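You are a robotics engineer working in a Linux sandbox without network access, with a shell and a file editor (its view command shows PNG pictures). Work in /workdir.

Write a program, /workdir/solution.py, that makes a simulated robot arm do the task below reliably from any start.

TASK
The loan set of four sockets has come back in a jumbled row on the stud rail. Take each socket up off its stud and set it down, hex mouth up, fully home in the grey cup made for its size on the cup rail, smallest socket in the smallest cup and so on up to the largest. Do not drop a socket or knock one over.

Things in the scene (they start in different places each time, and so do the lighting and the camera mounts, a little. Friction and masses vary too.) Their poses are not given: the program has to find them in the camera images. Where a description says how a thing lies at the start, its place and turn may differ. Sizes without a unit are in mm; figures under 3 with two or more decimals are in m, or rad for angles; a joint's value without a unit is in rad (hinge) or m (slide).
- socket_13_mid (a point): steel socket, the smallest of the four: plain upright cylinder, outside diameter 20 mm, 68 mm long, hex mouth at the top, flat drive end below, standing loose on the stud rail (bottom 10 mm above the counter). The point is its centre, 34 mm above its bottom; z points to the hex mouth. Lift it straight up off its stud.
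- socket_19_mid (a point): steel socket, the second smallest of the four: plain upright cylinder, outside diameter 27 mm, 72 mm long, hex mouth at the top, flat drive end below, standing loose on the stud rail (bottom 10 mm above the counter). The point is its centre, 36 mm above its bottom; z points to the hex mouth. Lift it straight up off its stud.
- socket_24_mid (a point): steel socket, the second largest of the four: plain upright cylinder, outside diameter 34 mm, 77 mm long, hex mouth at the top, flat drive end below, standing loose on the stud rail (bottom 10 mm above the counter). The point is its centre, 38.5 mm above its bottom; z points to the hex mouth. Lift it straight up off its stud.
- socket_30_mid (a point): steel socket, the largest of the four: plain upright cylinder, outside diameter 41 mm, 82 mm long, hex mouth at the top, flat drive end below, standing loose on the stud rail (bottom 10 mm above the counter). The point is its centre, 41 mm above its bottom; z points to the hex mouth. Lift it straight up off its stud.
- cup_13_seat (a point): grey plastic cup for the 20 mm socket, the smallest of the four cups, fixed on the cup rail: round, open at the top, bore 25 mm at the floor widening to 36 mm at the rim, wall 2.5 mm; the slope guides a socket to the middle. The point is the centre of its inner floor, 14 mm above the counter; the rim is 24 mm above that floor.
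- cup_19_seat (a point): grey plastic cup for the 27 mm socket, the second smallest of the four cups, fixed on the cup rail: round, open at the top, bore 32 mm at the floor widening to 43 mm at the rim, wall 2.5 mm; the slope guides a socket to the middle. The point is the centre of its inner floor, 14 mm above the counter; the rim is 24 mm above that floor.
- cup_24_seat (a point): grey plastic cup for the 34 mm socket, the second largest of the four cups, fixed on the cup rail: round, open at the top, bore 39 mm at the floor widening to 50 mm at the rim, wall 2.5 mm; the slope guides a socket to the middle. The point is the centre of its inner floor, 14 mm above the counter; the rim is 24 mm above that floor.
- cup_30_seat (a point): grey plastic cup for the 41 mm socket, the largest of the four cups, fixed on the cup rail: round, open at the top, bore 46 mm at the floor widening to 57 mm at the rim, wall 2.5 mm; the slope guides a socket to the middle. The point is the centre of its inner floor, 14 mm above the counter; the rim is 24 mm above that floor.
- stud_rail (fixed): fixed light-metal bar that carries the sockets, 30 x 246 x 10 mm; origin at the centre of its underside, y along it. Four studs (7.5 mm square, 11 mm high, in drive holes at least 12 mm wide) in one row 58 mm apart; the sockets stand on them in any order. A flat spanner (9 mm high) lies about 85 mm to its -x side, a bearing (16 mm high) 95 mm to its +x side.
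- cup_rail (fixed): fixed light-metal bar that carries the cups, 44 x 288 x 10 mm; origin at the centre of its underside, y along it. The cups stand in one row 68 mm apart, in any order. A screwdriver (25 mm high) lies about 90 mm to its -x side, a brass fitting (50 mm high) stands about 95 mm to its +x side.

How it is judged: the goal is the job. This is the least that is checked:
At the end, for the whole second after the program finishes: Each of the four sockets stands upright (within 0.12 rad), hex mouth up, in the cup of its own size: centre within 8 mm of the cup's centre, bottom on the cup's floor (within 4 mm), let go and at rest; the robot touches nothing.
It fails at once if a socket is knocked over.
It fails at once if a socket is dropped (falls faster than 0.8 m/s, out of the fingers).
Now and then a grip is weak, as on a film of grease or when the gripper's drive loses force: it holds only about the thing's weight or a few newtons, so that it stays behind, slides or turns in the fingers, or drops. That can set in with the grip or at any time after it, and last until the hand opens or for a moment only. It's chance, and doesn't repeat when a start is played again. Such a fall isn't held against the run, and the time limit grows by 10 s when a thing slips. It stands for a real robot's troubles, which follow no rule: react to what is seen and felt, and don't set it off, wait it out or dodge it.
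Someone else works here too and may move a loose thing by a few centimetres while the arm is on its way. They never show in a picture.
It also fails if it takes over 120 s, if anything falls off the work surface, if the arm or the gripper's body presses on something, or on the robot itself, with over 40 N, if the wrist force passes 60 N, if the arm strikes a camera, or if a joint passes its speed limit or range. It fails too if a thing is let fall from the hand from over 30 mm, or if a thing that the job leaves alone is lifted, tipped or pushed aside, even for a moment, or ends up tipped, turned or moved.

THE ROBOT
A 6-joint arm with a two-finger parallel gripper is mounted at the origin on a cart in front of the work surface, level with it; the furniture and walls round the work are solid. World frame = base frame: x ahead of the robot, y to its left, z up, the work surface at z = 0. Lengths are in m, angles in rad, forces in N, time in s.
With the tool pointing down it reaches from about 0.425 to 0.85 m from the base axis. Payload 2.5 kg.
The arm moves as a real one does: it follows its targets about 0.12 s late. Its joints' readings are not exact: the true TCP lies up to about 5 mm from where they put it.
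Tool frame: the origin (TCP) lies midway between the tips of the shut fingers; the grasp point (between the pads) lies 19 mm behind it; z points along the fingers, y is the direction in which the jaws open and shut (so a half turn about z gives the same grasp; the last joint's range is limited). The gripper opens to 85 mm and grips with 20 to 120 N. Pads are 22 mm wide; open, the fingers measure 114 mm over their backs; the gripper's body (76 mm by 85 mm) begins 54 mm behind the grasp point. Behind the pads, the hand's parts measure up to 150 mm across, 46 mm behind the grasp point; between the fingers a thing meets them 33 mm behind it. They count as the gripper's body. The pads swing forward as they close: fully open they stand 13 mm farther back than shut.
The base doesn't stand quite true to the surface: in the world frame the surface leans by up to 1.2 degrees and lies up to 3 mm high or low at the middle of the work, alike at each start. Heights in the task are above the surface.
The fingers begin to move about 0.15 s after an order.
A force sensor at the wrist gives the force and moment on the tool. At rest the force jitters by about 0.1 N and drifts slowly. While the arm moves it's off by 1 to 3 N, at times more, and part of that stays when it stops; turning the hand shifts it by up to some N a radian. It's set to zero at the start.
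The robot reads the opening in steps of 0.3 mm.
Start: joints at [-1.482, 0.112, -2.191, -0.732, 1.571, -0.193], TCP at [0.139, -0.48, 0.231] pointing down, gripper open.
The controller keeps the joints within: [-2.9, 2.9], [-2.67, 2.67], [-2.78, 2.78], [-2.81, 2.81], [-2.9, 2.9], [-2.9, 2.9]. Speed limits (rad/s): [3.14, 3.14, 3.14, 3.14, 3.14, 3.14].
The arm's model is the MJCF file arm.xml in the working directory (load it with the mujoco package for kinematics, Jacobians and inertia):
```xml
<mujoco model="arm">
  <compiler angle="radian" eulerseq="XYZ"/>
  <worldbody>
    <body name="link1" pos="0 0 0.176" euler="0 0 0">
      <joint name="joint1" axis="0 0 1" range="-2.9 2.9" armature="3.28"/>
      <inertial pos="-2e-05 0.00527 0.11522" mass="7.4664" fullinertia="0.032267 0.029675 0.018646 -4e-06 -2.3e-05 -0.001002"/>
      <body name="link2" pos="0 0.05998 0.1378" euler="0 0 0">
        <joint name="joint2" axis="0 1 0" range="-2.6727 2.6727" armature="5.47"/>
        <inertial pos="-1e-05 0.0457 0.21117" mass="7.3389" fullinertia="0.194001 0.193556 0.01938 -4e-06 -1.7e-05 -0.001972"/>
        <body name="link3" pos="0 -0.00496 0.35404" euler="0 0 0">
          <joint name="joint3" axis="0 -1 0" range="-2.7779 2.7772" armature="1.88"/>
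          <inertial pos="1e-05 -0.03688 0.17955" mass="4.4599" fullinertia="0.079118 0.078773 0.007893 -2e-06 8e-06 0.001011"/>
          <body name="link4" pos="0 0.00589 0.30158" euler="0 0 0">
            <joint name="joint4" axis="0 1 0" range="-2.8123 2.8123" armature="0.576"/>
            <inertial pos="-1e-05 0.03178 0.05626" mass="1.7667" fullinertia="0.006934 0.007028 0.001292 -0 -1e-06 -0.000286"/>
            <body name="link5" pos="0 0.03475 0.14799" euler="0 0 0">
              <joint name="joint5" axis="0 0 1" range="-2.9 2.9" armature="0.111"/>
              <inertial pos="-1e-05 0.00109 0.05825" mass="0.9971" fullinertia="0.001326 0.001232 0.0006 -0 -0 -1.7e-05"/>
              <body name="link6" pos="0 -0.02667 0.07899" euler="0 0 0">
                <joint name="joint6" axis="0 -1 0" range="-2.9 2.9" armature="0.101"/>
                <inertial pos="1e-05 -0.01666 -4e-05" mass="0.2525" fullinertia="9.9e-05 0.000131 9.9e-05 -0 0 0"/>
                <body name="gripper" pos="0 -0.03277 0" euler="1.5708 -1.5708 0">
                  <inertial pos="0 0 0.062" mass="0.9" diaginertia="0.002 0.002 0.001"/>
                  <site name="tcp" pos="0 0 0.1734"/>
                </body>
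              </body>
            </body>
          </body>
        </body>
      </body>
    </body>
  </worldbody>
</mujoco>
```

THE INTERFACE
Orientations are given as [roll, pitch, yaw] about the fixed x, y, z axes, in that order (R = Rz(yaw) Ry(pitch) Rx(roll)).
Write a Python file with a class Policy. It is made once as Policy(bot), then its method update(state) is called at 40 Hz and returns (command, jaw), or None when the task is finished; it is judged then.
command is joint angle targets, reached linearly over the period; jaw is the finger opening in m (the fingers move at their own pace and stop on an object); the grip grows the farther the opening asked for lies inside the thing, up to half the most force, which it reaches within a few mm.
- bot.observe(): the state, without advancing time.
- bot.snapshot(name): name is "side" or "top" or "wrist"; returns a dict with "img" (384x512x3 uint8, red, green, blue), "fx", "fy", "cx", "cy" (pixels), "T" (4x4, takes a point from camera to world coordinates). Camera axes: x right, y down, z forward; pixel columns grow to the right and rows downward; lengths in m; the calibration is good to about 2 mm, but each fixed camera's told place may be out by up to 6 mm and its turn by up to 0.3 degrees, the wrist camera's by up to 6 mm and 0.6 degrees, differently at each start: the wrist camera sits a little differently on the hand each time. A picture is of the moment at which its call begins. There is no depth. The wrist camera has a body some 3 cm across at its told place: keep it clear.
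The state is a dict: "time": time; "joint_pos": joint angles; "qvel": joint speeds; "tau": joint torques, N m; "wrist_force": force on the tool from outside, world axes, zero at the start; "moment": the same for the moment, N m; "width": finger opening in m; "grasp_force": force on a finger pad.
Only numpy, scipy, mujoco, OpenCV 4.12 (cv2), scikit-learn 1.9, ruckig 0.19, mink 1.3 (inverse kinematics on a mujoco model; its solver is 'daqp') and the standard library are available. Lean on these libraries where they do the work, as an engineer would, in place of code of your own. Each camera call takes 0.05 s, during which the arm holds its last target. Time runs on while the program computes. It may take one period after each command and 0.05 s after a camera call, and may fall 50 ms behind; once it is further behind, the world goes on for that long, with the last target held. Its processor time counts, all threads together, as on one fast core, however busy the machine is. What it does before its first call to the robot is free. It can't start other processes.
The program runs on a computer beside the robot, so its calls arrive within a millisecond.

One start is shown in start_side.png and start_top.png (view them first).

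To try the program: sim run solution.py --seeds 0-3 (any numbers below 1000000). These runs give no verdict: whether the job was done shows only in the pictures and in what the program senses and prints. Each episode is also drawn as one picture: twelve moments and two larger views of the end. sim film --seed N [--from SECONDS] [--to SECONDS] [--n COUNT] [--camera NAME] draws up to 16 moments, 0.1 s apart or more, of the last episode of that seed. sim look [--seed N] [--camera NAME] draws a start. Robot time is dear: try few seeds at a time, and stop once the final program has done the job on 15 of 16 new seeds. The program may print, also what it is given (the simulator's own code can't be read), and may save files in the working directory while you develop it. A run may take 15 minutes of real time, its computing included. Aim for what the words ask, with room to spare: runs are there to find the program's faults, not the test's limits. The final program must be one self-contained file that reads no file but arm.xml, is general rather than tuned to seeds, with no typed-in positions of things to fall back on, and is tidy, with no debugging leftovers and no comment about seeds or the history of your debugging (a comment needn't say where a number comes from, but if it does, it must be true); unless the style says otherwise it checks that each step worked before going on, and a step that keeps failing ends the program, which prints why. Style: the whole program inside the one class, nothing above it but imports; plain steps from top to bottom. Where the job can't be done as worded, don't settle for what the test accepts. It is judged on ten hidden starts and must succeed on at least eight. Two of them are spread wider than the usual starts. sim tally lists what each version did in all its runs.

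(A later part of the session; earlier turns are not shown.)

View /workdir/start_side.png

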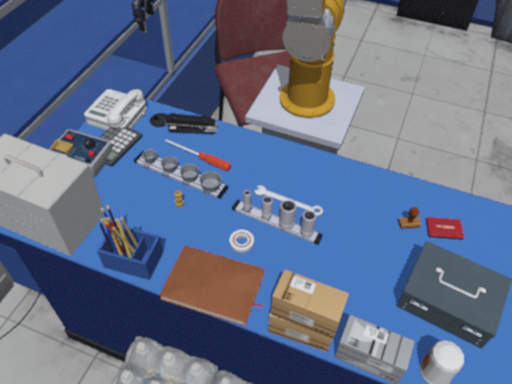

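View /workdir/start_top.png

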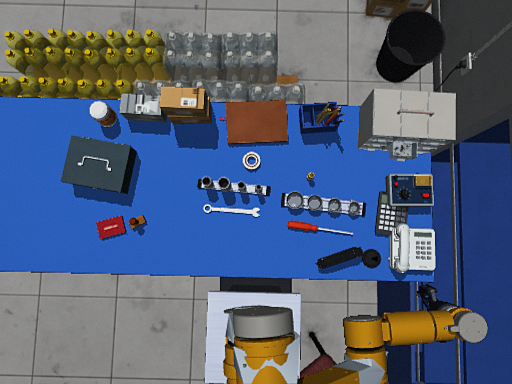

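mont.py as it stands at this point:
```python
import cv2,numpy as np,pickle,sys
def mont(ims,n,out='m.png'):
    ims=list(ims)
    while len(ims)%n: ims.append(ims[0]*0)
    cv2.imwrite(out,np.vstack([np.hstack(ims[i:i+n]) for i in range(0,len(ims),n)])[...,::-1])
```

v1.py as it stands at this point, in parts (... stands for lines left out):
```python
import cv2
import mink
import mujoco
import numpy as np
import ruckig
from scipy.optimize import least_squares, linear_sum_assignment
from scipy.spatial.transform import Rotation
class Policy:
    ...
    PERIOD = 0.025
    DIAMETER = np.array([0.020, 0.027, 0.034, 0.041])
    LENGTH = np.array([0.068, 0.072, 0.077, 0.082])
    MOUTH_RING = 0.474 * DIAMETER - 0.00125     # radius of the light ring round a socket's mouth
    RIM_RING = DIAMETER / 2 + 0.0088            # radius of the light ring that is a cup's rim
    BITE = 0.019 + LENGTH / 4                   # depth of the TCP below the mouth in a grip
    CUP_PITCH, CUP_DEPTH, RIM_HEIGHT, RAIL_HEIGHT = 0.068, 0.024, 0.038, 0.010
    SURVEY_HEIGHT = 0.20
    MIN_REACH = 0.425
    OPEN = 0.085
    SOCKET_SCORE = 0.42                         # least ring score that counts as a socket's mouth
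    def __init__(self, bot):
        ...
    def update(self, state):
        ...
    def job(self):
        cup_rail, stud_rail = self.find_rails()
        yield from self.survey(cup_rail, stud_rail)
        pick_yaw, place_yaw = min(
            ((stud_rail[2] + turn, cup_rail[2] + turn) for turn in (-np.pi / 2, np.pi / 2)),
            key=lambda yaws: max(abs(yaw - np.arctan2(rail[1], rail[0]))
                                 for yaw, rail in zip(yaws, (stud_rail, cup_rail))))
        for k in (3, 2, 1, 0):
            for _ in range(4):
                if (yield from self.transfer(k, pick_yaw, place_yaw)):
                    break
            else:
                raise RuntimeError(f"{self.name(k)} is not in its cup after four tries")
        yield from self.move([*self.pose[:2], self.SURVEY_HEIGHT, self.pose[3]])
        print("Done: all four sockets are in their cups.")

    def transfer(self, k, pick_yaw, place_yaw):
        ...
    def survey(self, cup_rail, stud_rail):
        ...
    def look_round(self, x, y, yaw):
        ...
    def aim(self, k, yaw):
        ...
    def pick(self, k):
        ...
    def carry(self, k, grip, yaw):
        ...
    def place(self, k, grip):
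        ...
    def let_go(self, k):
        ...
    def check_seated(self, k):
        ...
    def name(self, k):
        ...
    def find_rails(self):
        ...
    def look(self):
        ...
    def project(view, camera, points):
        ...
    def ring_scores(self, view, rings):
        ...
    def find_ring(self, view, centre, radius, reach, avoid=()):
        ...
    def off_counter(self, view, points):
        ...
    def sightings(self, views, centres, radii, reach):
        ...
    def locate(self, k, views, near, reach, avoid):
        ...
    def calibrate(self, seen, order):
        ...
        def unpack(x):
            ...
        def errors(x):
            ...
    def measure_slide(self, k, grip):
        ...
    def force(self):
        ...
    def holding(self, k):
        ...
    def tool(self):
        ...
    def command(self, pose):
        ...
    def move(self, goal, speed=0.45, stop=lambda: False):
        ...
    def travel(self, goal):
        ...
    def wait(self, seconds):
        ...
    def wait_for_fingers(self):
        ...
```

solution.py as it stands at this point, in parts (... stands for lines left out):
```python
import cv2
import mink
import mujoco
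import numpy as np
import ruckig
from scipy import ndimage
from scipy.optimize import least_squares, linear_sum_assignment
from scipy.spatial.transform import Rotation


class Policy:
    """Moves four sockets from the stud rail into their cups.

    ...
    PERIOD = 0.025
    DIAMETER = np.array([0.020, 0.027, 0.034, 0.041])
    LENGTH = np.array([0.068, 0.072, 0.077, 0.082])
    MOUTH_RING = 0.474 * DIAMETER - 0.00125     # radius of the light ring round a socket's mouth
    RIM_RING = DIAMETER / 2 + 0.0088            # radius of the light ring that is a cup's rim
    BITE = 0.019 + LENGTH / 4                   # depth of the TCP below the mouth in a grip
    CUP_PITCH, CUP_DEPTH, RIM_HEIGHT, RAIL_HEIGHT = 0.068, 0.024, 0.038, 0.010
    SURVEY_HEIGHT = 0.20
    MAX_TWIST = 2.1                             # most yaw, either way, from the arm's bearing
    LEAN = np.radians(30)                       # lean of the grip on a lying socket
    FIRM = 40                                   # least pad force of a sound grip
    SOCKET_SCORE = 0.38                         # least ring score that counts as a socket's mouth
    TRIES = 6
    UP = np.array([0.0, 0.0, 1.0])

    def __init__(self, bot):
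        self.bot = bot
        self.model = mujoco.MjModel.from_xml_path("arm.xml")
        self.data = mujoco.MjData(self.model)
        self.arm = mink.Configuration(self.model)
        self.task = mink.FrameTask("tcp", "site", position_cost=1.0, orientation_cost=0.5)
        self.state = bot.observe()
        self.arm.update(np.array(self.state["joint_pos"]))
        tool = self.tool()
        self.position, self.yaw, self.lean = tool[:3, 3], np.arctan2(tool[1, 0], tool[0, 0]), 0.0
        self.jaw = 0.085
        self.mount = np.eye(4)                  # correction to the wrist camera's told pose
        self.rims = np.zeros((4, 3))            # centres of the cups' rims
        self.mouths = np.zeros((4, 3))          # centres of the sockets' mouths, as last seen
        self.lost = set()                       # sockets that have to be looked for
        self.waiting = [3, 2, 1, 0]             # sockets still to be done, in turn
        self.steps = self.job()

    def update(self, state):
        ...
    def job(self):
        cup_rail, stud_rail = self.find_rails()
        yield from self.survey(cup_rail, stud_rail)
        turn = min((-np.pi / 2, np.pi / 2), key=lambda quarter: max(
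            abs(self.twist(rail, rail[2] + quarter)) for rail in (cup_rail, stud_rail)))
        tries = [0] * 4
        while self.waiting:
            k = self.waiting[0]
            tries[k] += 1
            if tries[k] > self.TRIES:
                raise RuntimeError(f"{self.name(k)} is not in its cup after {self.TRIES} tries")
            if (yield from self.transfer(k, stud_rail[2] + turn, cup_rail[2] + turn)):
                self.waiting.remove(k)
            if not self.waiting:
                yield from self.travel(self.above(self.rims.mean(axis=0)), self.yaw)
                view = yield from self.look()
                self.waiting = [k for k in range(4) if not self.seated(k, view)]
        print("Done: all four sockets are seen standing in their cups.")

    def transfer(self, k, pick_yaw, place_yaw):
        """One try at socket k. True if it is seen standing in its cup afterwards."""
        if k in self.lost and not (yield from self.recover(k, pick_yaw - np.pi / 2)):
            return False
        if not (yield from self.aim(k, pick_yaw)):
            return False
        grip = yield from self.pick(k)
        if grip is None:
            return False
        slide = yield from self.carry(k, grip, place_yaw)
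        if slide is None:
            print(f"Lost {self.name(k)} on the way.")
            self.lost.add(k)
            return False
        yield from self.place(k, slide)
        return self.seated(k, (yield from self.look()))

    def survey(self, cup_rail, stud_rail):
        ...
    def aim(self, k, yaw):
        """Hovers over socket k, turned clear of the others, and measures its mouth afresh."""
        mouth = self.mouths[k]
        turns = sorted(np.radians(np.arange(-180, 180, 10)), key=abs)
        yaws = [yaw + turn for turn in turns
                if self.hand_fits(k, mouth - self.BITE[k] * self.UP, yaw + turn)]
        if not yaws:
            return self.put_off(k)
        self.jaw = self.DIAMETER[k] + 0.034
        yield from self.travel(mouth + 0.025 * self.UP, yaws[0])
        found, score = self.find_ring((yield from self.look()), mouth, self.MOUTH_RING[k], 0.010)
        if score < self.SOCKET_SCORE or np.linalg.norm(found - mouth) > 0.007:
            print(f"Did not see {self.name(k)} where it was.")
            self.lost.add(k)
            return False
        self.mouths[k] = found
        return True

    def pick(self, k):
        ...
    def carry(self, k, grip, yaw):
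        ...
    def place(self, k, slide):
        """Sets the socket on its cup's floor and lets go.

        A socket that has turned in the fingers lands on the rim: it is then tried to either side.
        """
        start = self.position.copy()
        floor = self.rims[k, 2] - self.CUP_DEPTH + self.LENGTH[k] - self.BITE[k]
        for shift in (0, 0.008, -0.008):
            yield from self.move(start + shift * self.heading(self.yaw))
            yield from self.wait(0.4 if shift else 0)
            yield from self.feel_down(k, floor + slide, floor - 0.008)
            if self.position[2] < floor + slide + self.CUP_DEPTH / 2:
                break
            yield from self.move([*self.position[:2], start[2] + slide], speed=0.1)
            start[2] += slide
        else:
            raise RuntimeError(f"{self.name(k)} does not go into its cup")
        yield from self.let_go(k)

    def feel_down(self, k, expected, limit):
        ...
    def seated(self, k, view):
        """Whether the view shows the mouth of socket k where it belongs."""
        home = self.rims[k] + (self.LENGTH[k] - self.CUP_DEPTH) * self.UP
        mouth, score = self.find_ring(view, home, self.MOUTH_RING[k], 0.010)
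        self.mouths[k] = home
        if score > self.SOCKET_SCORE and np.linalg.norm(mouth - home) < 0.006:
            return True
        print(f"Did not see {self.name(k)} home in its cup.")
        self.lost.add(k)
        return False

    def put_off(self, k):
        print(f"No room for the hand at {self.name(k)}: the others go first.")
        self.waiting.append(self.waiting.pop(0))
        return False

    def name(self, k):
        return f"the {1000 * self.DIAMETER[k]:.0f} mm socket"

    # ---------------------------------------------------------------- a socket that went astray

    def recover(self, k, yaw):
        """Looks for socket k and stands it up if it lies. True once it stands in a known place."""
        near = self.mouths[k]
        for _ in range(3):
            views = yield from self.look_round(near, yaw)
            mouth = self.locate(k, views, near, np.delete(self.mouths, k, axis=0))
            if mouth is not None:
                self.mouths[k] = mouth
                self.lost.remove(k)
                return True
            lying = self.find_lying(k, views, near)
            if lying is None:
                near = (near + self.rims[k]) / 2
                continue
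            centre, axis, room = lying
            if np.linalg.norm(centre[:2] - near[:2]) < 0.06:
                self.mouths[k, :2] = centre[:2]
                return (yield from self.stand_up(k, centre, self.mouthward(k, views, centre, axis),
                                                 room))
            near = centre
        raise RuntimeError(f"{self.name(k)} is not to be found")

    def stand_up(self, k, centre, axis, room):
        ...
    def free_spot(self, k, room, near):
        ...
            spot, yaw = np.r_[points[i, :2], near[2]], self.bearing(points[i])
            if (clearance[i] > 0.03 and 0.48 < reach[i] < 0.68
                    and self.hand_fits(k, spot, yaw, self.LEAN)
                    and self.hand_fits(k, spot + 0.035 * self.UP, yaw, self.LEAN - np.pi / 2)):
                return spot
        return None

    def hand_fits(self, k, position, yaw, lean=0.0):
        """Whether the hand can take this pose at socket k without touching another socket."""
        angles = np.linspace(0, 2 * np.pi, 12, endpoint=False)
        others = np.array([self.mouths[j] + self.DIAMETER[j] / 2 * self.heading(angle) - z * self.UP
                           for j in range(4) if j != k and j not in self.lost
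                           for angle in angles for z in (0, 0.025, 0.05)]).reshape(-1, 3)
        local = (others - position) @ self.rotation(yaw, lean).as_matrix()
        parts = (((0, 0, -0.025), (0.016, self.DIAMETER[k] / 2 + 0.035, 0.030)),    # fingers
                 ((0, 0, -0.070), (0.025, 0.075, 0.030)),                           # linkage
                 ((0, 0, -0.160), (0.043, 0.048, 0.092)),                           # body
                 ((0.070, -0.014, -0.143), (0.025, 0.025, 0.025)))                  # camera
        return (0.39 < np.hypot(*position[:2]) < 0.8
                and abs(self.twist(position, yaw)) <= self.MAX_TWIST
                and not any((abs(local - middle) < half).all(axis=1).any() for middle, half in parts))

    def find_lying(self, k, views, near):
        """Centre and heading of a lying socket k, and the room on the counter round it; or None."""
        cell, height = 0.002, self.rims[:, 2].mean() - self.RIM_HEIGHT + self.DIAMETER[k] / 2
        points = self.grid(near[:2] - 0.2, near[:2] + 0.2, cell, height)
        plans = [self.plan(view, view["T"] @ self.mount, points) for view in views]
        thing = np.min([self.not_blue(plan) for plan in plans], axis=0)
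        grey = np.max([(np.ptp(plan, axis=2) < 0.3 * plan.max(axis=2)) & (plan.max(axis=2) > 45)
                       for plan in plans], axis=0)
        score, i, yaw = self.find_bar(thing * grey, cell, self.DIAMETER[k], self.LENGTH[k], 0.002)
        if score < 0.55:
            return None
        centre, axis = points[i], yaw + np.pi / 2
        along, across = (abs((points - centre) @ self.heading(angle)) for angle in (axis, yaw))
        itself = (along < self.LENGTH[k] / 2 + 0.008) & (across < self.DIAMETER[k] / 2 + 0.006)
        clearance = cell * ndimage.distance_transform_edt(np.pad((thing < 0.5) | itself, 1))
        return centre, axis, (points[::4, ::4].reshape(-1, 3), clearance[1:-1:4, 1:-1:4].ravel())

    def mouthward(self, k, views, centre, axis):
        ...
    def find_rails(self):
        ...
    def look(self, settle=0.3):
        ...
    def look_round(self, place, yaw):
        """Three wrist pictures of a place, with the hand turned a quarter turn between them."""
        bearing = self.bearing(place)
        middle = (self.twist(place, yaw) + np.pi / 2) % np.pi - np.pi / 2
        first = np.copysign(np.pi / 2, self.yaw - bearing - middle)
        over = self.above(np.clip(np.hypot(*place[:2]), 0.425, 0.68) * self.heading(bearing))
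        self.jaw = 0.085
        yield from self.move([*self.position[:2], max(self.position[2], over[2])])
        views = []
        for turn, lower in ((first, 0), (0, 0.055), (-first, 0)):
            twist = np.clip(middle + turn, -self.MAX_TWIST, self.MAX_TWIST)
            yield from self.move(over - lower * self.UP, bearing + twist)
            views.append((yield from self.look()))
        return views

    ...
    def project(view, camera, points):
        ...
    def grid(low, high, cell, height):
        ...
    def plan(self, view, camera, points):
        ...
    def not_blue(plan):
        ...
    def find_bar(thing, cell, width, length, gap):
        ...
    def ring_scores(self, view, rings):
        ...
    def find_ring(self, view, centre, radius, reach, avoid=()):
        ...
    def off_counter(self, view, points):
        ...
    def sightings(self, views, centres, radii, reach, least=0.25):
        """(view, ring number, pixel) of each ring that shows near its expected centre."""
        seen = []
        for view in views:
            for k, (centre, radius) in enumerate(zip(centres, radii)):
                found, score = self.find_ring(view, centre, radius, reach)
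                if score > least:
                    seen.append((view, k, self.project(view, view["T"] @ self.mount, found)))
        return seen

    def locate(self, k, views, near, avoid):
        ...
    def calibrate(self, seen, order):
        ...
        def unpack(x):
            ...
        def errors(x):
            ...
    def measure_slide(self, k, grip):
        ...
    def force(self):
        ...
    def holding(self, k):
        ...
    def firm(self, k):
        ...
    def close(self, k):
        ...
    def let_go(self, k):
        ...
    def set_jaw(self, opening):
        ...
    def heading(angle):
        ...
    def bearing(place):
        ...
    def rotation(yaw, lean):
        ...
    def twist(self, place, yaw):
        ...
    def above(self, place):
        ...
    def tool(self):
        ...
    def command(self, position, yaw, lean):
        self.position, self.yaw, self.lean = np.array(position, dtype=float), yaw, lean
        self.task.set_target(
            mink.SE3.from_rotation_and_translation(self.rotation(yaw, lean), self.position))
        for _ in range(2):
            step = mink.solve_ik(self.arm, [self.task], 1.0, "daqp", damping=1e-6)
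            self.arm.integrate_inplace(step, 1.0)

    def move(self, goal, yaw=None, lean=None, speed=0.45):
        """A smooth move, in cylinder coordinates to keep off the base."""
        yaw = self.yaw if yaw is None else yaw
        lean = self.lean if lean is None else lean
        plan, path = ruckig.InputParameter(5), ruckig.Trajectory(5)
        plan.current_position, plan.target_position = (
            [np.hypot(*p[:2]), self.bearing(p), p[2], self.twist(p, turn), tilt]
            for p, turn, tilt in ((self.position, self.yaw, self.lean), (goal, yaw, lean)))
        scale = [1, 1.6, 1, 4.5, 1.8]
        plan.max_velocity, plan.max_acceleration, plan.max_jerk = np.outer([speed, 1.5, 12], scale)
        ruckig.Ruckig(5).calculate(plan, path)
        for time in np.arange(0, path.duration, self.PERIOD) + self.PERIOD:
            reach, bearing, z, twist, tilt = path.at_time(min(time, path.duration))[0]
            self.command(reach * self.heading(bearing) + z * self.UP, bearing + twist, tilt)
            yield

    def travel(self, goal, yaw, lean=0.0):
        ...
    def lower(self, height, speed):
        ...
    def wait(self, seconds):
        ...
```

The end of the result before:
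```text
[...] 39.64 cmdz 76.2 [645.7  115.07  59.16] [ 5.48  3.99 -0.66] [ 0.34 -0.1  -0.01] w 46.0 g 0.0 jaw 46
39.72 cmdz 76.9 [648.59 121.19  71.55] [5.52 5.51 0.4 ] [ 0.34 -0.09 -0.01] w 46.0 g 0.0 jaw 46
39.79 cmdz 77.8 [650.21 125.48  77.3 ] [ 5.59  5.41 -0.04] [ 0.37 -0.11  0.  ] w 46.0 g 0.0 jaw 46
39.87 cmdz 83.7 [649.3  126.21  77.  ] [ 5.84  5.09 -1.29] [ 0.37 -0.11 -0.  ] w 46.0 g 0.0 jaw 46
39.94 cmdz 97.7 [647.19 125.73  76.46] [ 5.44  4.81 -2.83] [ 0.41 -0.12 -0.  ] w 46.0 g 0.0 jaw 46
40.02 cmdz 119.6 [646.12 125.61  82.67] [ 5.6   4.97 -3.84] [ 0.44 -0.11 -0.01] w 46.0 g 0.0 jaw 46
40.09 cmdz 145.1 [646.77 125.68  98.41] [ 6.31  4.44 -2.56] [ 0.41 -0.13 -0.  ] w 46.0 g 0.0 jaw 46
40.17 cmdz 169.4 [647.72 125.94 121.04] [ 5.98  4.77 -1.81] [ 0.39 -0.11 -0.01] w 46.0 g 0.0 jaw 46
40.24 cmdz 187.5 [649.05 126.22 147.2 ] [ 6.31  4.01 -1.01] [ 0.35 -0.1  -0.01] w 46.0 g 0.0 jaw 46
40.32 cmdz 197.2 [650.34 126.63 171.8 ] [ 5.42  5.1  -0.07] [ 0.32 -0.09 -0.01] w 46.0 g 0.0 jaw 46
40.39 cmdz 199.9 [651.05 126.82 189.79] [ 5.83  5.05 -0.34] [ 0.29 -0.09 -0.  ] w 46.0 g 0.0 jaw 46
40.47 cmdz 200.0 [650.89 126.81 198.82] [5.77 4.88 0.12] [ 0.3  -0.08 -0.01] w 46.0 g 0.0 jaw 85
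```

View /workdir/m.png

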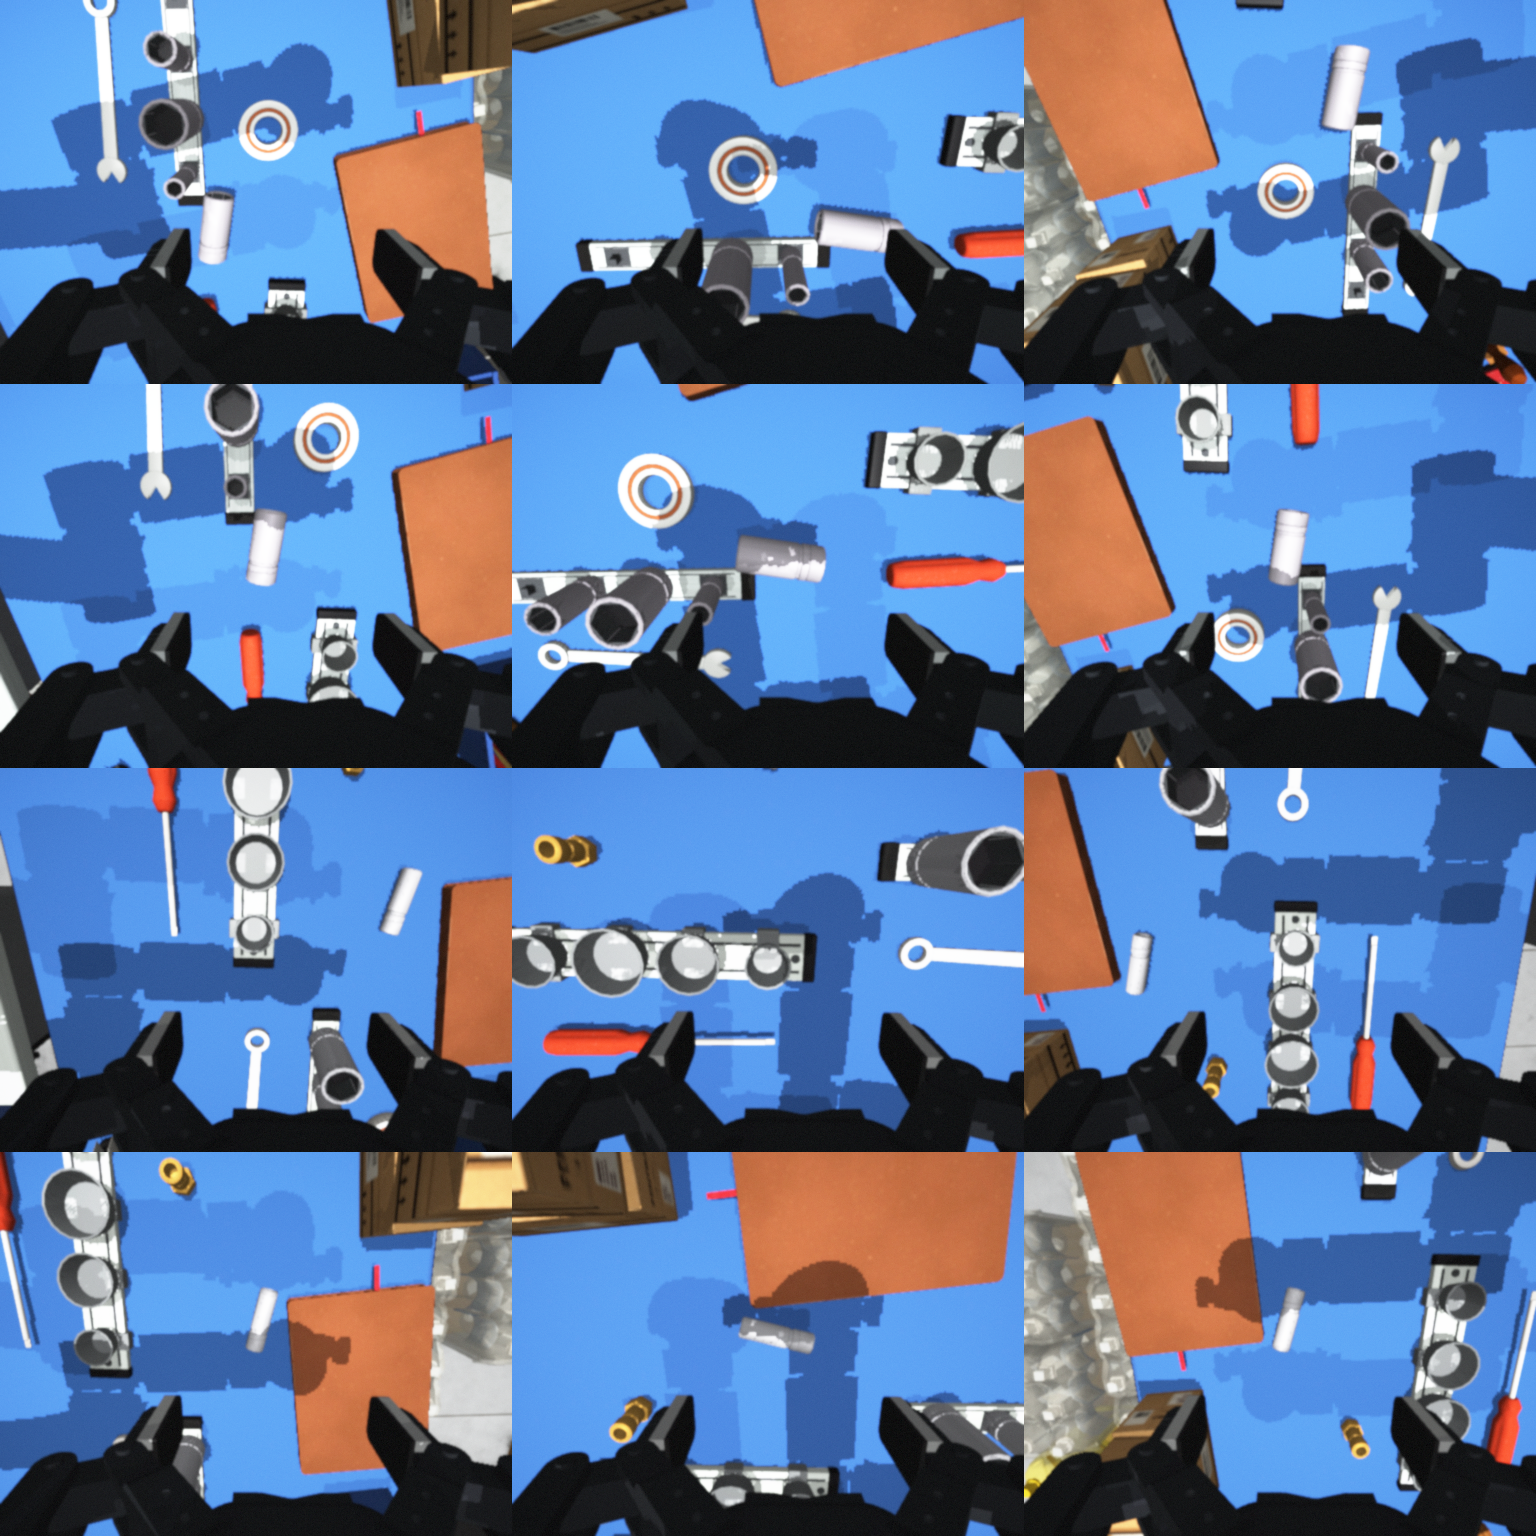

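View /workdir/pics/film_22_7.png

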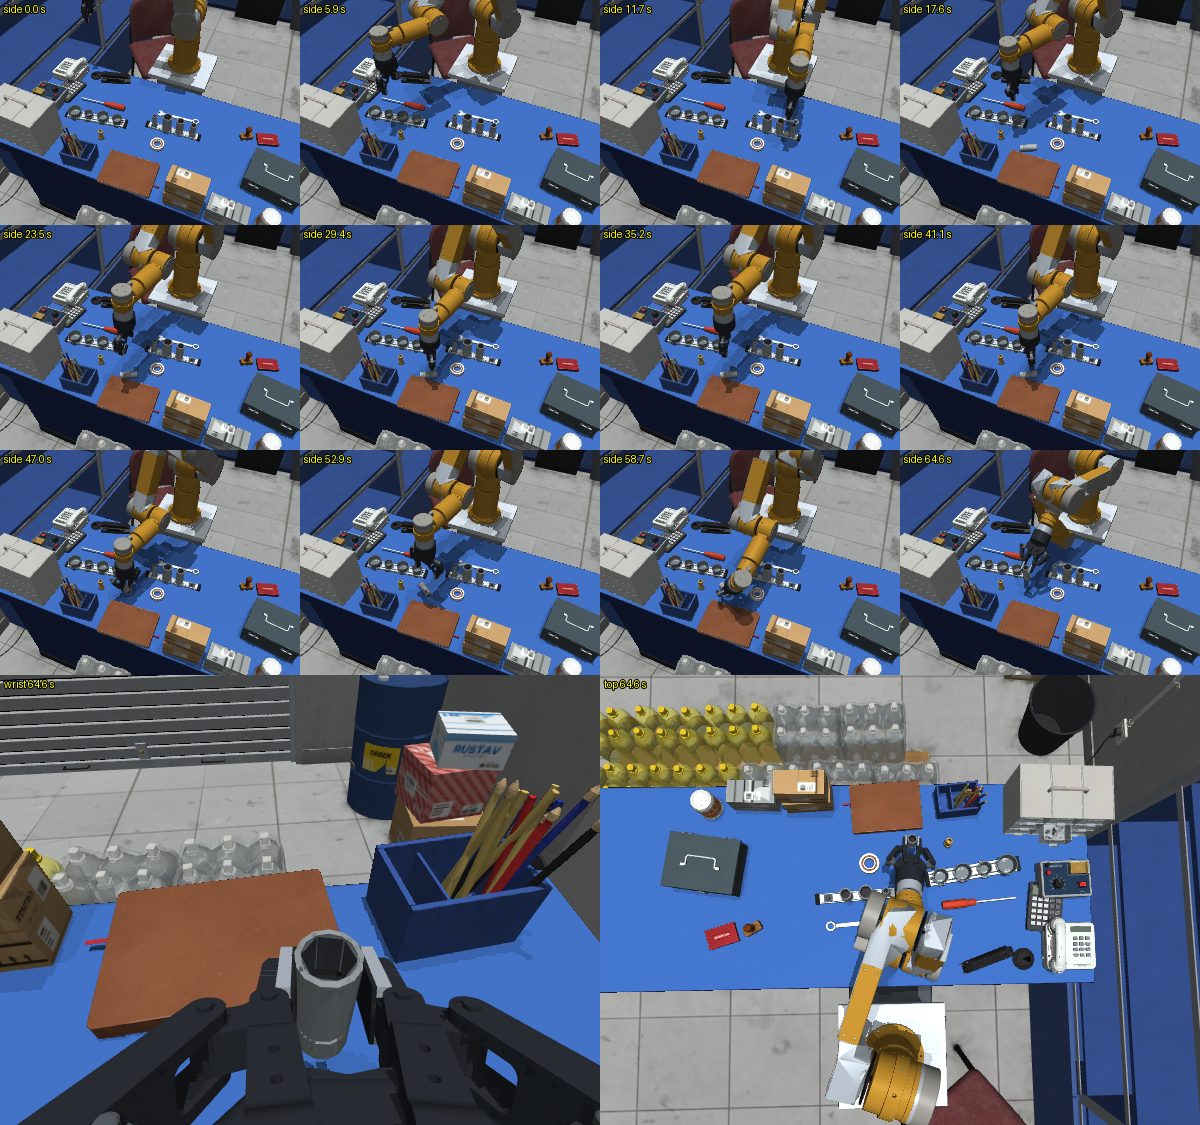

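```bash
cd /workdir; cat > geo.py <<'E'
from solution import *
import pickle
from mont import mont
np.set_printoptions(precision=2,suppress=True,linewidth=170)
class B:
    def observe(s): return dict(joint_pos=[-1.482, 0.112, -2.191, -0.732, 1.571, -0.193])
for r in (0.45,0.62):
  for tw,le,z in((2.1,-55,.05),(-2.1,-55,.05),(1.8,-55,.05),(-1.8,-55,.05),(1.6,35,.008),(-1.6,35,.008),(0,35,.008),(2.1,0,.008),(-2.1,0,.008)):
    p=Policy(B()); Q=[]
    for g in (p.move([r,0,.2],0,0),p.move([r,0,.2],tw,np.radians(le)),p.move([r,0,z])):
        for _ in g: Q.append(p.arm.q.copy())
    d=p.arm.data
    print(r,tw,le,p.arm.q,'vmax %.2f'%(abs(np.diff(Q,axis=0)).max()*40),d.body('link4').xpos,d.body('link6').xpos, d.site('tcp').xpos)
L,tr,mount,*_=pickle.load(open('d/log_1799217303720.pkl','rb'))
pts=p.grid([0.3,-0.7],[0.95,0.6],0.001,0); o=[]
for c in (L[0],L[3],L[-1]):
    im=p.plan(c,c['T'],pts).astype(np.uint8); im[::100]=255; im[:,::100]=255; o.append(im[::-1,::-1])
mont(o[:2],1)
E
python geo.py
```

View /workdir/m.png

```text
0.45 2.1 -55 [-0.46  0.68 -1.76  0.    2.04 -2.78] vmax 2.85 [ 0.4  -0.13  0.36] [ 0.54 -0.15  0.17] [0.45 0.   0.05]
0.45 -2.1 -55 [ 0.12  0.7  -1.87 -0.28  0.86  2.5 ] vmax 3.75 [0.38 0.11 0.33] [0.54 0.15 0.17] [0.45 0.   0.05]
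0.45 1.8 -55 [-0.54  0.61 -1.99 -0.25  2.2  -2.61] vmax 2.86 [ 0.34 -0.13  0.34] [ 0.49 -0.16  0.17] [ 0.45 -0.    0.05]
0.45 -1.8 -55 [ 0.18  0.71 -2.13 -0.75  0.72  2.22] vmax 3.80 [0.3  0.12 0.3 ] [0.49 0.16 0.17] [0.45 0.   0.05]
0.45 1.6 35 [ 0.08  1.02 -2.37 -1.77  0.96 -1.5 ] vmax 1.97 [0.22 0.08 0.21] [0.45 0.12 0.18] [0.45 0.   0.01]
0.45 -1.6 35 [-0.5   0.77 -2.4  -1.29  2.11  1.02] vmax 2.05 [ 0.24 -0.06  0.27] [ 0.45 -0.12  0.18] [0.45 0.   0.01]
0.45 0 35 [-0.16  0.7  -1.88 -0.41  1.48 -0.14] vmax 1.48 [ 0.39 -0.    0.33] [0.57 0.   0.18] [0.45 0.   0.01]
0.45 2.1 0 [-0.21  0.89 -2.46 -1.78  1.57 -2.31] vmax 2.25 [0.22 0.01 0.24] [ 0.45 -0.    0.21] [ 0.45 -0.    0.01]
0.45 -2.1 0 [-0.21  0.89 -2.46 -1.78  1.57  1.89] vmax 2.25 [0.22 0.01 0.24] [ 0.45 -0.    0.21] [ 0.45 -0.    0.01]
0.62 2.1 -55 [-0.36  1.05 -0.99  0.36  2.12 -2.7 ] vmax 3.35 [ 0.56 -0.14  0.35] [ 0.71 -0.15  0.17] [ 0.62 -0.    0.05]
0.62 -2.1 -55 [ 0.1   1.03 -1.13  0.11  0.84  2.47] vmax 3.86 [0.55 0.11 0.33] [0.71 0.15 0.17] [0.62 0.   0.05]
0.62 1.8 -55 [-0.41  0.92 -1.36 -0.01  2.29 -2.49] vmax 3.23 [ 0.49 -0.15  0.33] [ 0.66 -0.16  0.17] [ 0.62 -0.    0.05]
0.62 -1.8 -55 [ 0.13  0.95 -1.5  -0.41  0.7   2.16] vmax 3.48 [0.47 0.12 0.29] [0.66 0.16 0.17] [0.62 0.   0.05]
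0.62 1.6 35 [ 0.06  1.04 -1.79 -1.25  0.96 -1.53] vmax 1.72 [0.39 0.08 0.2 ] [0.62 0.12 0.18] [0.62 0.   0.01]
0.62 -1.6 35 [-0.37  0.92 -1.81 -0.94  2.14  1.17] vmax 1.80 [ 0.4  -0.09  0.25] [ 0.62 -0.12  0.18] [0.62 0.   0.01]
0.62 0 35 [-0.13  1.05 -1.09  0.04  1.5  -0.1 ] vmax 1.60 [ 0.56 -0.01  0.33] [0.74 0.   0.18] [0.62 0.   0.01]
0.62 2.1 0 [-0.15  0.93 -1.87 -1.23  1.57 -2.25] vmax 2.03 [0.39 0.   0.24] [ 0.62 -0.    0.21] [0.62 0.   0.01]
0.62 -2.1 0 [-0.15  0.93 -1.87 -1.23  1.57  1.95] vmax 2.02 [0.39 0.   0.24] [ 0.62 -0.    0.21] [0.62 0.   0.01]
```

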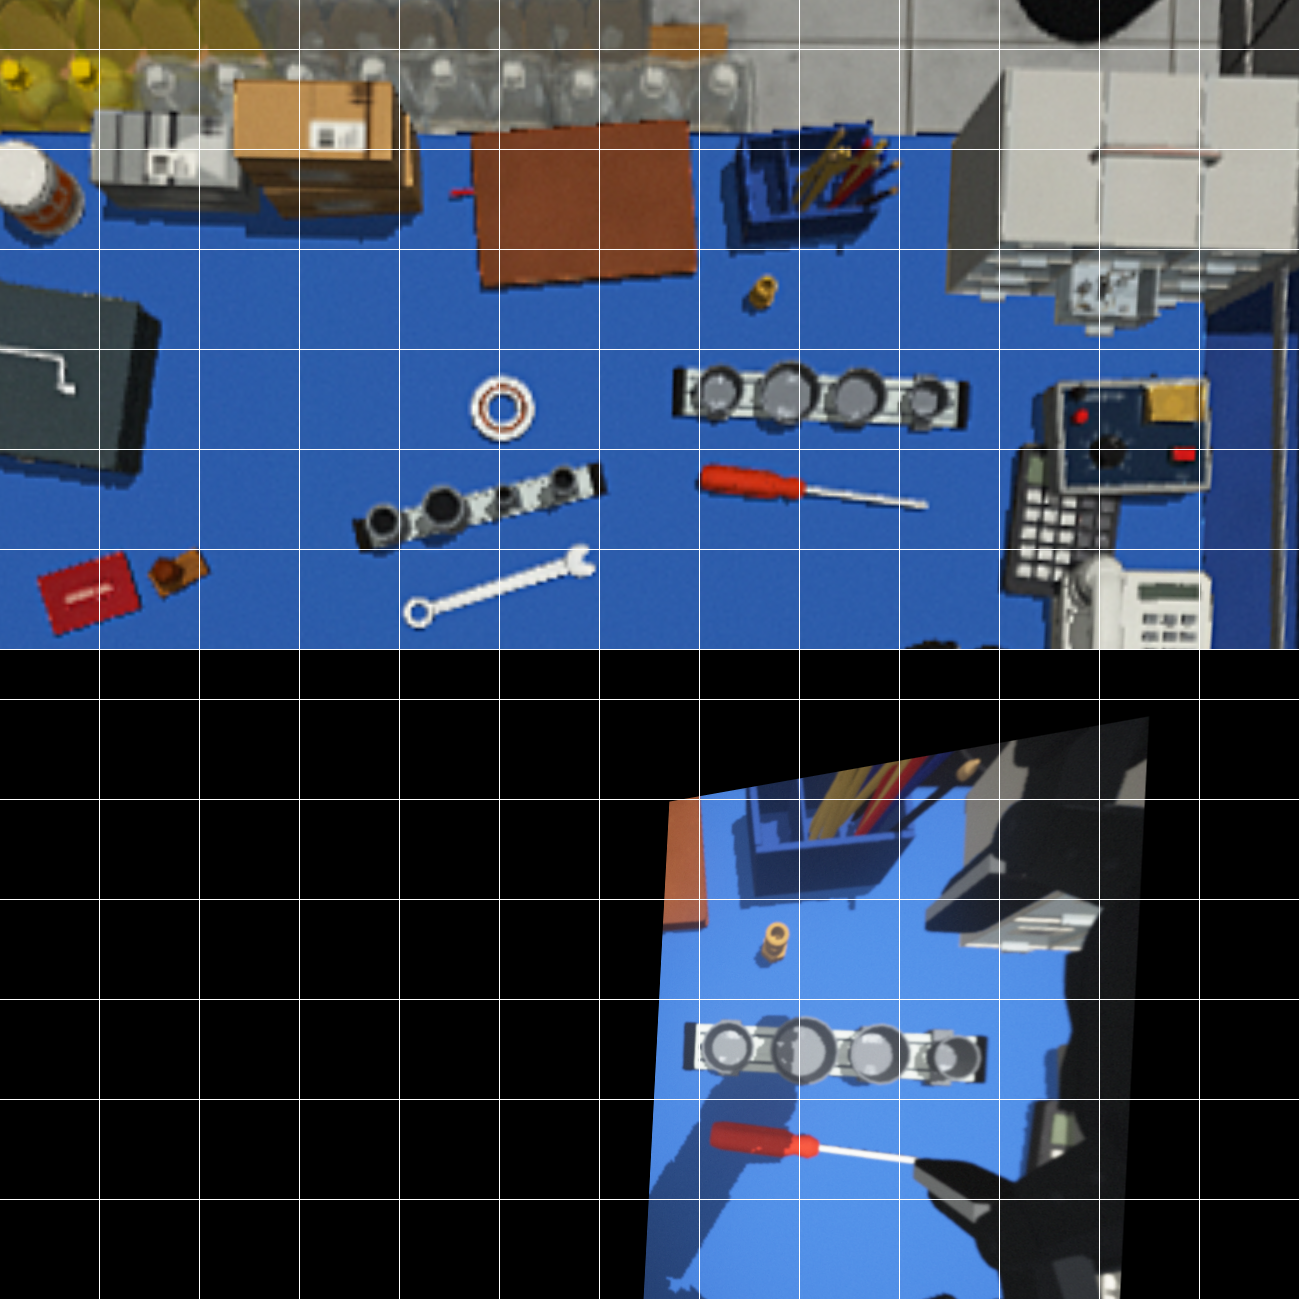

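```bash
cd /workdir; python - <<'E'
s=open('solution.py').read()
def rep(a,b):
    global s
    assert s.count(a)==1,a
    s=s.replace(a,b)
def between(a,b,new):
    global s
    i=s.index(a); j=s.index(b,i); s=s[:i]+new+s[j:]
rep("from scipy.optimize","from scipy.interpolate import RegularGridInterpolator\nfrom scipy.optimize")
rep("np.radians(30) ","np.radians(35) ")
rep("""orientation_cost=0.5)
""","""orientation_cost=0.5)
        self.limits = [mink.ConfigurationLimit(self.model),
                       mink.VelocityLimit(self.model, {f"joint{i}": 2.6 for i in range(1, 7)})]
""")
rep("""            step = mink.solve_ik(self.arm, [self.task], 1.0, "daqp", damping=1e-6)
            self.arm.integrate_inplace(step, 1.0)""","""            velocity = mink.solve_ik(self.arm, [self.task], self.PERIOD / 2, "daqp",
                                     damping=1e-6, limits=self.limits)
            self.arm.integrate_inplace(velocity, self.PERIOD / 2)""")
between("        turn = min((-np.pi","        tries = [0]","""        # The jaws open across the rails, with the camera on the left, away from the tall cabinet.
        pick_yaw, place_yaw = stud_rail[2] + np.pi / 2, cup_rail[2] + np.pi / 2
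""")
rep("self.transfer(k, stud_rail[2] + turn, cup_rail[2] + turn)","self.transfer(k, pick_yaw, place_yaw)")
rep("""(yield from self.recover(k, pick_yaw - np.pi / 2)):
            return False
""","""(yield from self.recover(k)):
            return False
        pick_yaw = self.clear_yaw(k, self.mouths[k], pick_yaw)
        place_yaw = self.clear_yaw(k, self.home(k), place_yaw)
        if pick_yaw is None or place_yaw is None:
            return self.put_off(k)
""")
between('        """Hovers over socket k, turned',"        found, score",'''        """Hovers over socket k and measures its mouth afresh. True if it is still there."""
        mouth = self.mouths[k]
        self.jaw = self.DIAMETER[k] + 0.034
        yield from self.travel(mouth + 0.025 * self.UP, yaw)
''')
rep("floor = self.rims[k, 2] - self.CUP_DEPTH + self.LENGTH[k] - self.BITE[k]","floor = self.home(k)[2] - self.BITE[k]")
between("        home = self.rims[k] +","        print(f\"Did not see {self.name(k)} home",'''        self.mouths[k] = self.home(k)
        mouth, score = self.find_ring(view, self.home(k), self.MOUTH_RING[k], 0.010)
        if score > self.SOCKET_SCORE and np.linalg.norm(mouth - self.home(k)) < 0.006:
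            return True
''')
rep("    def put_off(self, k):",'''    def home(self, k):
        """Where the mouth of socket k is when it stands in its cup."""
        return self.rims[k] + (self.LENGTH[k] - self.CUP_DEPTH) * self.UP

    def put_off(self, k):''')
between("    def recover(","    def hand_fits(",'''    def recover(self, k):
        """Looks for socket k and stands it up if it lies. True once it stands in a known place."""
        near = self.mouths[k]
        for _ in range(4):
            views = yield from self.look_round(near, self.bearing(near))
            mouth = self.locate(k, views, near, np.delete(self.mouths, k, axis=0))
            if mouth is not None:
                self.mouths[k] = mouth
                self.lost.remove(k)
                return True
            lying = self.find_lying(k, views, near)
            if lying is None:
                near = (near + self.rims[k]) / 2
                continue
            centre, axis, room = lying
            if np.linalg.norm(centre[:2] - near[:2]) < 0.07:
                self.mouths[k, :2] = centre[:2]
                axis = self.mouthward(k, views, centre, axis)
                return (yield from self.stand_up(k, centre, axis, room))
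            near = centre
        raise RuntimeError(f"{self.name(k)} is not to be found")

    def stand_up(self, k, centre, axis, room):
        """Grips a lying socket with the hand leaning and sets it upright on a free spot.

        Where the hand cannot lean, it only lays the socket on that spot, ready for the next try.
        """
        grip = self.lying_grip(k, centre, axis, room)
        spot = grip and self.free_spot(k, room, *grip, axis)
        if not spot:
            return self.put_off(k)
        (hold, yaw, lean), (place, place_yaw, place_lean) = grip, spot
        print(f"Found {self.name(k)} lying: {'standing it up' if lean else 'laying it clear'}.")
        ground = centre[2] - self.DIAMETER[k] / 2
        self.jaw = self.DIAMETER[k] + 0.014
        yield from self.travel(self.above(hold), yaw, lean)
        yield from self.move([*hold[:2], ground + 0.105])
        yield from self.wait(0.3)
        if not (yield from self.lower(hold[2] + 0.016, 0.08)):
            yield from self.lower(ground - 0.008, 0.02)
        yield from self.move(self.position + 0.003 * self.UP)
        if (yield from self.close(k)):
            tool = self.tool()
            mouth = (centre + self.LENGTH[k] / 2 * self.heading(axis) - tool[:3, 3]) @ tool[:3, :3]
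            down = place[2] if lean else tool[2, 3]
            yield from self.travel(self.above(place), place_yaw, place_lean)
            yield from self.move([*place[:2], down + 0.02])
            yield from self.wait(0.3)
            yield from self.feel_down(k, down, ground)
            if self.holding(k):
                self.mouths[k] = (self.tool() @ np.r_[mouth, 1])[:3]
                if lean:
                    self.lost.remove(k)
        yield from self.let_go(k)
        yield from self.move(self.above(self.position))
        return k not in self.lost

    def lying_grip(self, k, centre, axis, room):
        """The best (position, yaw, lean) from which to grip a lying socket, or None."""
        base = centre + (0.008 - self.DIAMETER[k] / 2) * self.UP
        finger = (self.DIAMETER[k] / 2 + 0.013) * self.heading(axis + np.pi / 2)
        grips = [(base + 0.2 * self.LENGTH[k] * self.heading(axis), axis, self.LEAN)]
        if not self.can_lean(k, *grips[0][:2], room, 0.01):
            grips = []
        grips += [(base + share * self.LENGTH[k] * self.heading(axis), yaw, 0.0)
                  for share in (0, 0.18, -0.18, 0.35, -0.35) for yaw in (axis, axis + np.pi)]
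        return max((grip for grip in grips if self.hand_fits(k, *grip)), default=None,
                   key=lambda grip: min(0.012, room(grip[0] + finger), room(grip[0] - finger)))

    def free_spot(self, k, room, hold, yaw, lean, axis):
        """(position, yaw, lean) at which to put a socket down on bare counter nearby, or None."""
        spots = self.grid(hold - 0.2, hold + 0.2, 0.01, hold[2]).reshape(-1, 3)
        reach = np.hypot(spots[:, 0], spots[:, 1])
        spots = spots[(room(spots) > 0.035) & (reach > 0.45) & (reach < 0.62)]
        merit = np.minimum(room(spots), 0.06) - 0.05 * np.linalg.norm(spots - hold, axis=1)
        for spot in spots[np.argsort(-merit)]:
            bearing = self.bearing(spot)
            if lean:    # The hand swings over sideways, which keeps the wrist off the counter.
                upright = spot + (0.7 * self.LENGTH[k] - 0.008) * self.UP
                poses = [(upright, bearing - np.copysign(1.7, bearing), lean - np.pi / 2)]
            else:
                poses = [(spot, bearing + twist, 0.0) for twist in (0, 1, -1, 2, -2)
                         if self.can_lean(k, spot, bearing + twist + axis - yaw, room, 0.025)]
            for pose in poses:
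                if self.hand_fits(k, *pose):
                    return pose
        return None

    def can_lean(self, k, position, yaw, room, margin):
        """Whether a leaning grip keeps the wrist up and the camera over bare counter."""
        return (abs(self.twist(position, yaw)) < 1.6
                and room(position + 0.14 * self.heading(yaw)) > margin
                and self.hand_fits(k, position, yaw, self.LEAN))

    def clear_yaw(self, k, mouth, yaw):
        """The nearest yaw at which the hand can grip socket k standing there, or None."""
        turns = sorted(np.radians(np.arange(-180, 180, 5)), key=abs)
        return next((yaw + turn for turn in turns
                     if self.hand_fits(k, mouth - self.BITE[k] * self.UP, yaw + turn)), None)

''')
between("    def find_lying(","        plans =",'''    def find_lying(self, k, views, near):
        """Centre and heading of a lying socket k, and room(place): how far round a place the
        counter is bare. None if no such socket is seen."""
        cell, height = 0.002, self.rims[:, 2].mean() - self.RIM_HEIGHT + self.DIAMETER[k] / 2
        points = self.grid(near - 0.25, near + 0.25, cell, height)
''')
rep("""        return centre, axis, (points[::4, ::4].reshape(-1, 3), clearance[1:-1:4, 1:-1:4].ravel())""",
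"""        lookup = RegularGridInterpolator((points[:, 0, 0], points[0, :, 1]), clearance[1:-1, 1:-1],
                                         bounds_error=False, fill_value=0)
        return centre, axis, lambda place: lookup(place[..., :2]).reshape(place.shape[:-1])""")
rep("0.425, 0.68)","0.425, 0.65)")
rep("""        scale = [1, 1.6, 1, 4.5, 1.8]
""","""        scale = [1, 1.6, 1, 2.8 if lean or self.lean else 4.5, 1.8]
""")
rep("""        angles = np.linspace(0, 2 * np.pi, 12, endpoint=False)
        others = np.array([self.mouths[j] + self.DIAMETER[j] / 2 * self.heading(angle) - z * self.UP
                           for j in range(4) if j != k and j not in self.lost
                           for angle in angles for z in (0, 0.025, 0.05)]).reshape(-1, 3)
        local = (others - position)""","""        angles, depths = np.mgrid[0:2 * np.pi:13j, 0:0.05:3j].reshape(2, -1)
        others = [self.mouths[j] + np.c_[radius * np.cos(angles), radius * np.sin(angles), -depths]
                  for j, radius in enumerate(self.DIAMETER / 2) if j != k and j not in self.lost]
        local = (np.reshape(others, (-1, 3)) - position)""")
open('solution.py','w').write(s)
E
cat > geo2.py <<'E'
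from solution import *
class B:
    def observe(s): return dict(joint_pos=[-1.482, 0.112, -2.191, -0.732, 1.571, -0.193])
rng=np.random.default_rng(0); W=[]
for i in range(60):
    p=Policy(B()); b1,b2=rng.uniform(-.6,.6,2); r1,r2=rng.uniform(.42,.68),rng.uniform(.45,.62); Q=[];E=[];Z=[]
    a=p.heading(b1)*r1; b=p.heading(b2)*r2
    for g in (p.move(p.above(a),b1+rng.uniform(-2.1,2.1),0),p.move(p.above(a),b1+rng.uniform(-1.6,1.6),p.LEAN),p.move(a+[0,0,.008]),p.move(p.above(a)),p.move(p.above(b),b2-np.copysign(1.7,b2),p.LEAN-np.pi/2),p.move(b+[0,0,.048]),p.move(p.above(b)),p.move(b+[0,0,.12],b2+rng.uniform(1,2.1),0)):
        for _ in g: Q.append(p.arm.q.copy()); E.append(np.linalg.norm(p.arm.data.site('tcp').xpos-p.position)); Z.append(p.arm.data.body('link4').xpos[2])
    W.append(np.r_[abs(np.diff(Q,axis=0)).max()*40,max(E)*1e3,-min(Z),abs(np.array(Q)).max(0)])
print(np.round(np.max(W,0),2))
E
python geo2.py
sed -i 's/s.waiting=\[int(s.rng.integers(4))\]/k=int(s.rng.integers(4)); s.waiting=[k]+[j for j in (3,2,1,0) if j!=k]; s.k=k/; s/if super().seated(k,v): raise RuntimeError(.test over, seated.)/r=super().seated(k,v)\n        if r and k==s.k: raise RuntimeError("test over, seated")/; s/^        return False/        return r/' drop.txt
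cat solution.py wrap.txt drop.txt > inj.py; sim run inj.py --seeds 5-8
```

```text
[ 2.6  17.78 -0.21  1.48  1.15  2.71  2.72  2.35  2.54]
seed 5: ran (87.49 s, 3.24 s of it while the program computed)
  peaks (forces smoothed over 0.04 s; joint_speed as a share of its limit): {'wrist_N': 21.16, 'joint_speed': 0.83}
  printed:
    drop [2, 3, 1, 0] 1.0725464836167737
    Lost the 34 mm socket on the way.
      lying 2 [0.59 0.12 0.08] (array([622.64,  13.94,  14.7 ]), np.float64(1.6231562043547265)) t 24.3167
      lying 2 [0.62 0.01 0.01] (array([622.64,  15.94,  14.7 ]), np.float64(1.6231562043547265)) t 28.8917
      mouthward 1.6231562043547265
      spot (array([0.6 , 0.03, 0.01]), np.float64(1.0430104481216713), 0.0)
    Found the 34 mm socket lying: laying it clear.
      down 2 dz -0.2 dxy [0. 0.] t 38.8
      lying 2 [0.62 0.06 0.01] (array([602.66,  27.29,  14.7 ]), np.float64(1.0471975511965979)) t 44.825
      mouthward 1.0471975511965979
      spot (array([0.6 , 0.04, 0.05]), np.float64(-1.6324384020500902), np.float64(-0.9599310885968813))
    Found the 34 mm socket lying: standing it up.
      lying 2 [0.6  0.03 0.01] (array([602.66,  27.29,  14.7 ]), np.float64(1.0471975511965979)) t 59.2583
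      mouthward 1.0471975511965979
      spot (array([0.6 , 0.04, 0.05]), np.float64(-1.6324384020500902), np.float64(-0.9599310885968813))
    Found the 34 mm socket lying: standing it up.
      down 2 dz 3.2 dxy [0. 0.] t 72.0
      down 2 dz 2.8 dxy [0. 0.] t 84.7
      seat 2 [-0.15 -2.75] 0.65
    Stopped: test over, seated.
    WEAK at 52.03 after 0.22 z 5 [61.87 17.81 17.09 17.08  0.    0.    0.    0.    0.    0.  ]
    d/log_1799218527667.pkl
seed 6: ran (72.94 s, 3.27 s of it while the program computed)
  peaks (forces smoothed over 0.04 s; joint_speed as a share of its limit): {'wrist_N': 16.2, 'joint_speed': 0.69}
  printed:
    drop [3, 2, 1, 0] 0.8269383022000757
    Lost the 41 mm socket on the way.
      lying 3 [ 0.49 -0.12  0.09] (array([ 586.96, -105.58,   24.29]), np.float64(0.1047197551196597)) t 23.9083
      lying 3 [ 0.59 -0.11  0.02] (array([ 584.96, -105.58,   24.29]), np.float64(0.1047197551196597)) t 28.5333
      mouthward 0.1047197551196597
      spot (array([ 0.58, -0.11,  0.01]), np.float64(-0.1785727350530045), 0.0)
    Found the 41 mm socket lying: laying it clear.
      down 3 dz 5.7 dxy [0. 0.] t 38.5
      lying 3 [ 0.63 -0.11  0.03] (array([ 583.09, -106.49,   24.29]), np.float64(2.9845130209103035)) t 45.0333
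      mouthward 6.126105674500097
      spot (array([ 0.6 , -0.11,  0.06]), np.float64(1.5200019233542914), np.float64(-0.9599310885968813))
    Found the 41 mm socket lying: standing it up.
      down 3 dz -4.0 dxy [0. 0.] t 58.2
      down 3 dz -3.1 dxy [0. 0.] t 70.1
      seat 3 [0.38 2.35] 0.75
    Stopped: test over, seated.
    d/log_1799218506060.pkl
seed 7: ran (73.41 s, 3.26 s of it while the program computed)
  peaks (forces smoothed over 0.04 s; joint_speed as a share of its limit): {'wrist_N': 23.05, 'joint_speed': 0.83}
  printed:
    drop [1, 3, 2, 0] 1.0956433916679709
    Lost the 27 mm socket on the way.
      lying 1 [0.52 0.03 0.08] (array([629.87, -54.94,  13.77]), np.float64(1.9373154697137058)) t 23.6583
      lying 1 [ 0.63 -0.05  0.01] (array([627.87, -52.94,  13.77]), np.float64(1.9373154697137058)) t 28.1917
      mouthward 1.9373154697137058
      spot (array([ 0.61, -0.05,  0.01]), np.float64(-1.0868779956093257), 0.0)
    Found the 27 mm socket lying: laying it clear.
      down 1 dz -0.1 dxy [0. 0.] t 39.8
      lying 1 [ 0.63 -0.08  0.01] (array([607.04, -52.82,  13.77]), np.float64(2.0420352248333655)) t 45.8083
      mouthward 5.183627878423159
      spot (array([ 0.6 , -0.07,  0.05]), np.float64(1.5916568836590017), np.float64(-0.9599310885968813))
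    Found the 27 mm socket lying: standing it up.
      down 1 dz 0.4 dxy [0. 0.] t 59.2
      down 1 dz -0.9 dxy [0. 0.] t 70.6
      seat 1 [ 0.   -0.15] 0.57
    Stopped: test over, seated.
    d/log_1799218509284.pkl
seed 8: ran (40.23 s, 2.98 s of it while the program computed)
  peaks (forces smoothed over 0.04 s; joint_speed as a share of its limit): {'wrist_N': 2.36, 'joint_speed': 0.64}
  printed:
    drop [0, 3, 2, 1] 1.495343623447877
    Lost the 20 mm socket on the way.
      lying 0 [0.47 0.06 0.08] (array([ 456.55, -111.25,    9.61]), np.float64(1.5707963267948966)) t 24.2583
      lying 0 [ 0.46 -0.11  0.01] (array([ 442.55, -209.25,    9.61]), np.float64(1.5707963267948966)) t 29.1167
      lying 0 [ 0.44 -0.21  0.01] (array([ 662.55, -391.25,    9.61]), np.float64(1.413716694115407)) t 33.75
      lying 0 [ 0.66 -0.39  0.01] (array([ 554.55, -585.25,    9.61]), np.float64(1.5707963267948966)) t 38.3667
    Stopped: the 20 mm socket is not to be found.
    d/log_1799218470102.pkl
seed 5 drawn, picture: /workdir/pics/film_26_5.png
seed 6 drawn, picture: /workdir/pics/film_26_6.png
seed 7 drawn, picture: /workdir/pics/film_26_7.png
seed 8 drawn, picture: /workdir/pics/film_26_8.png
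4 run
```

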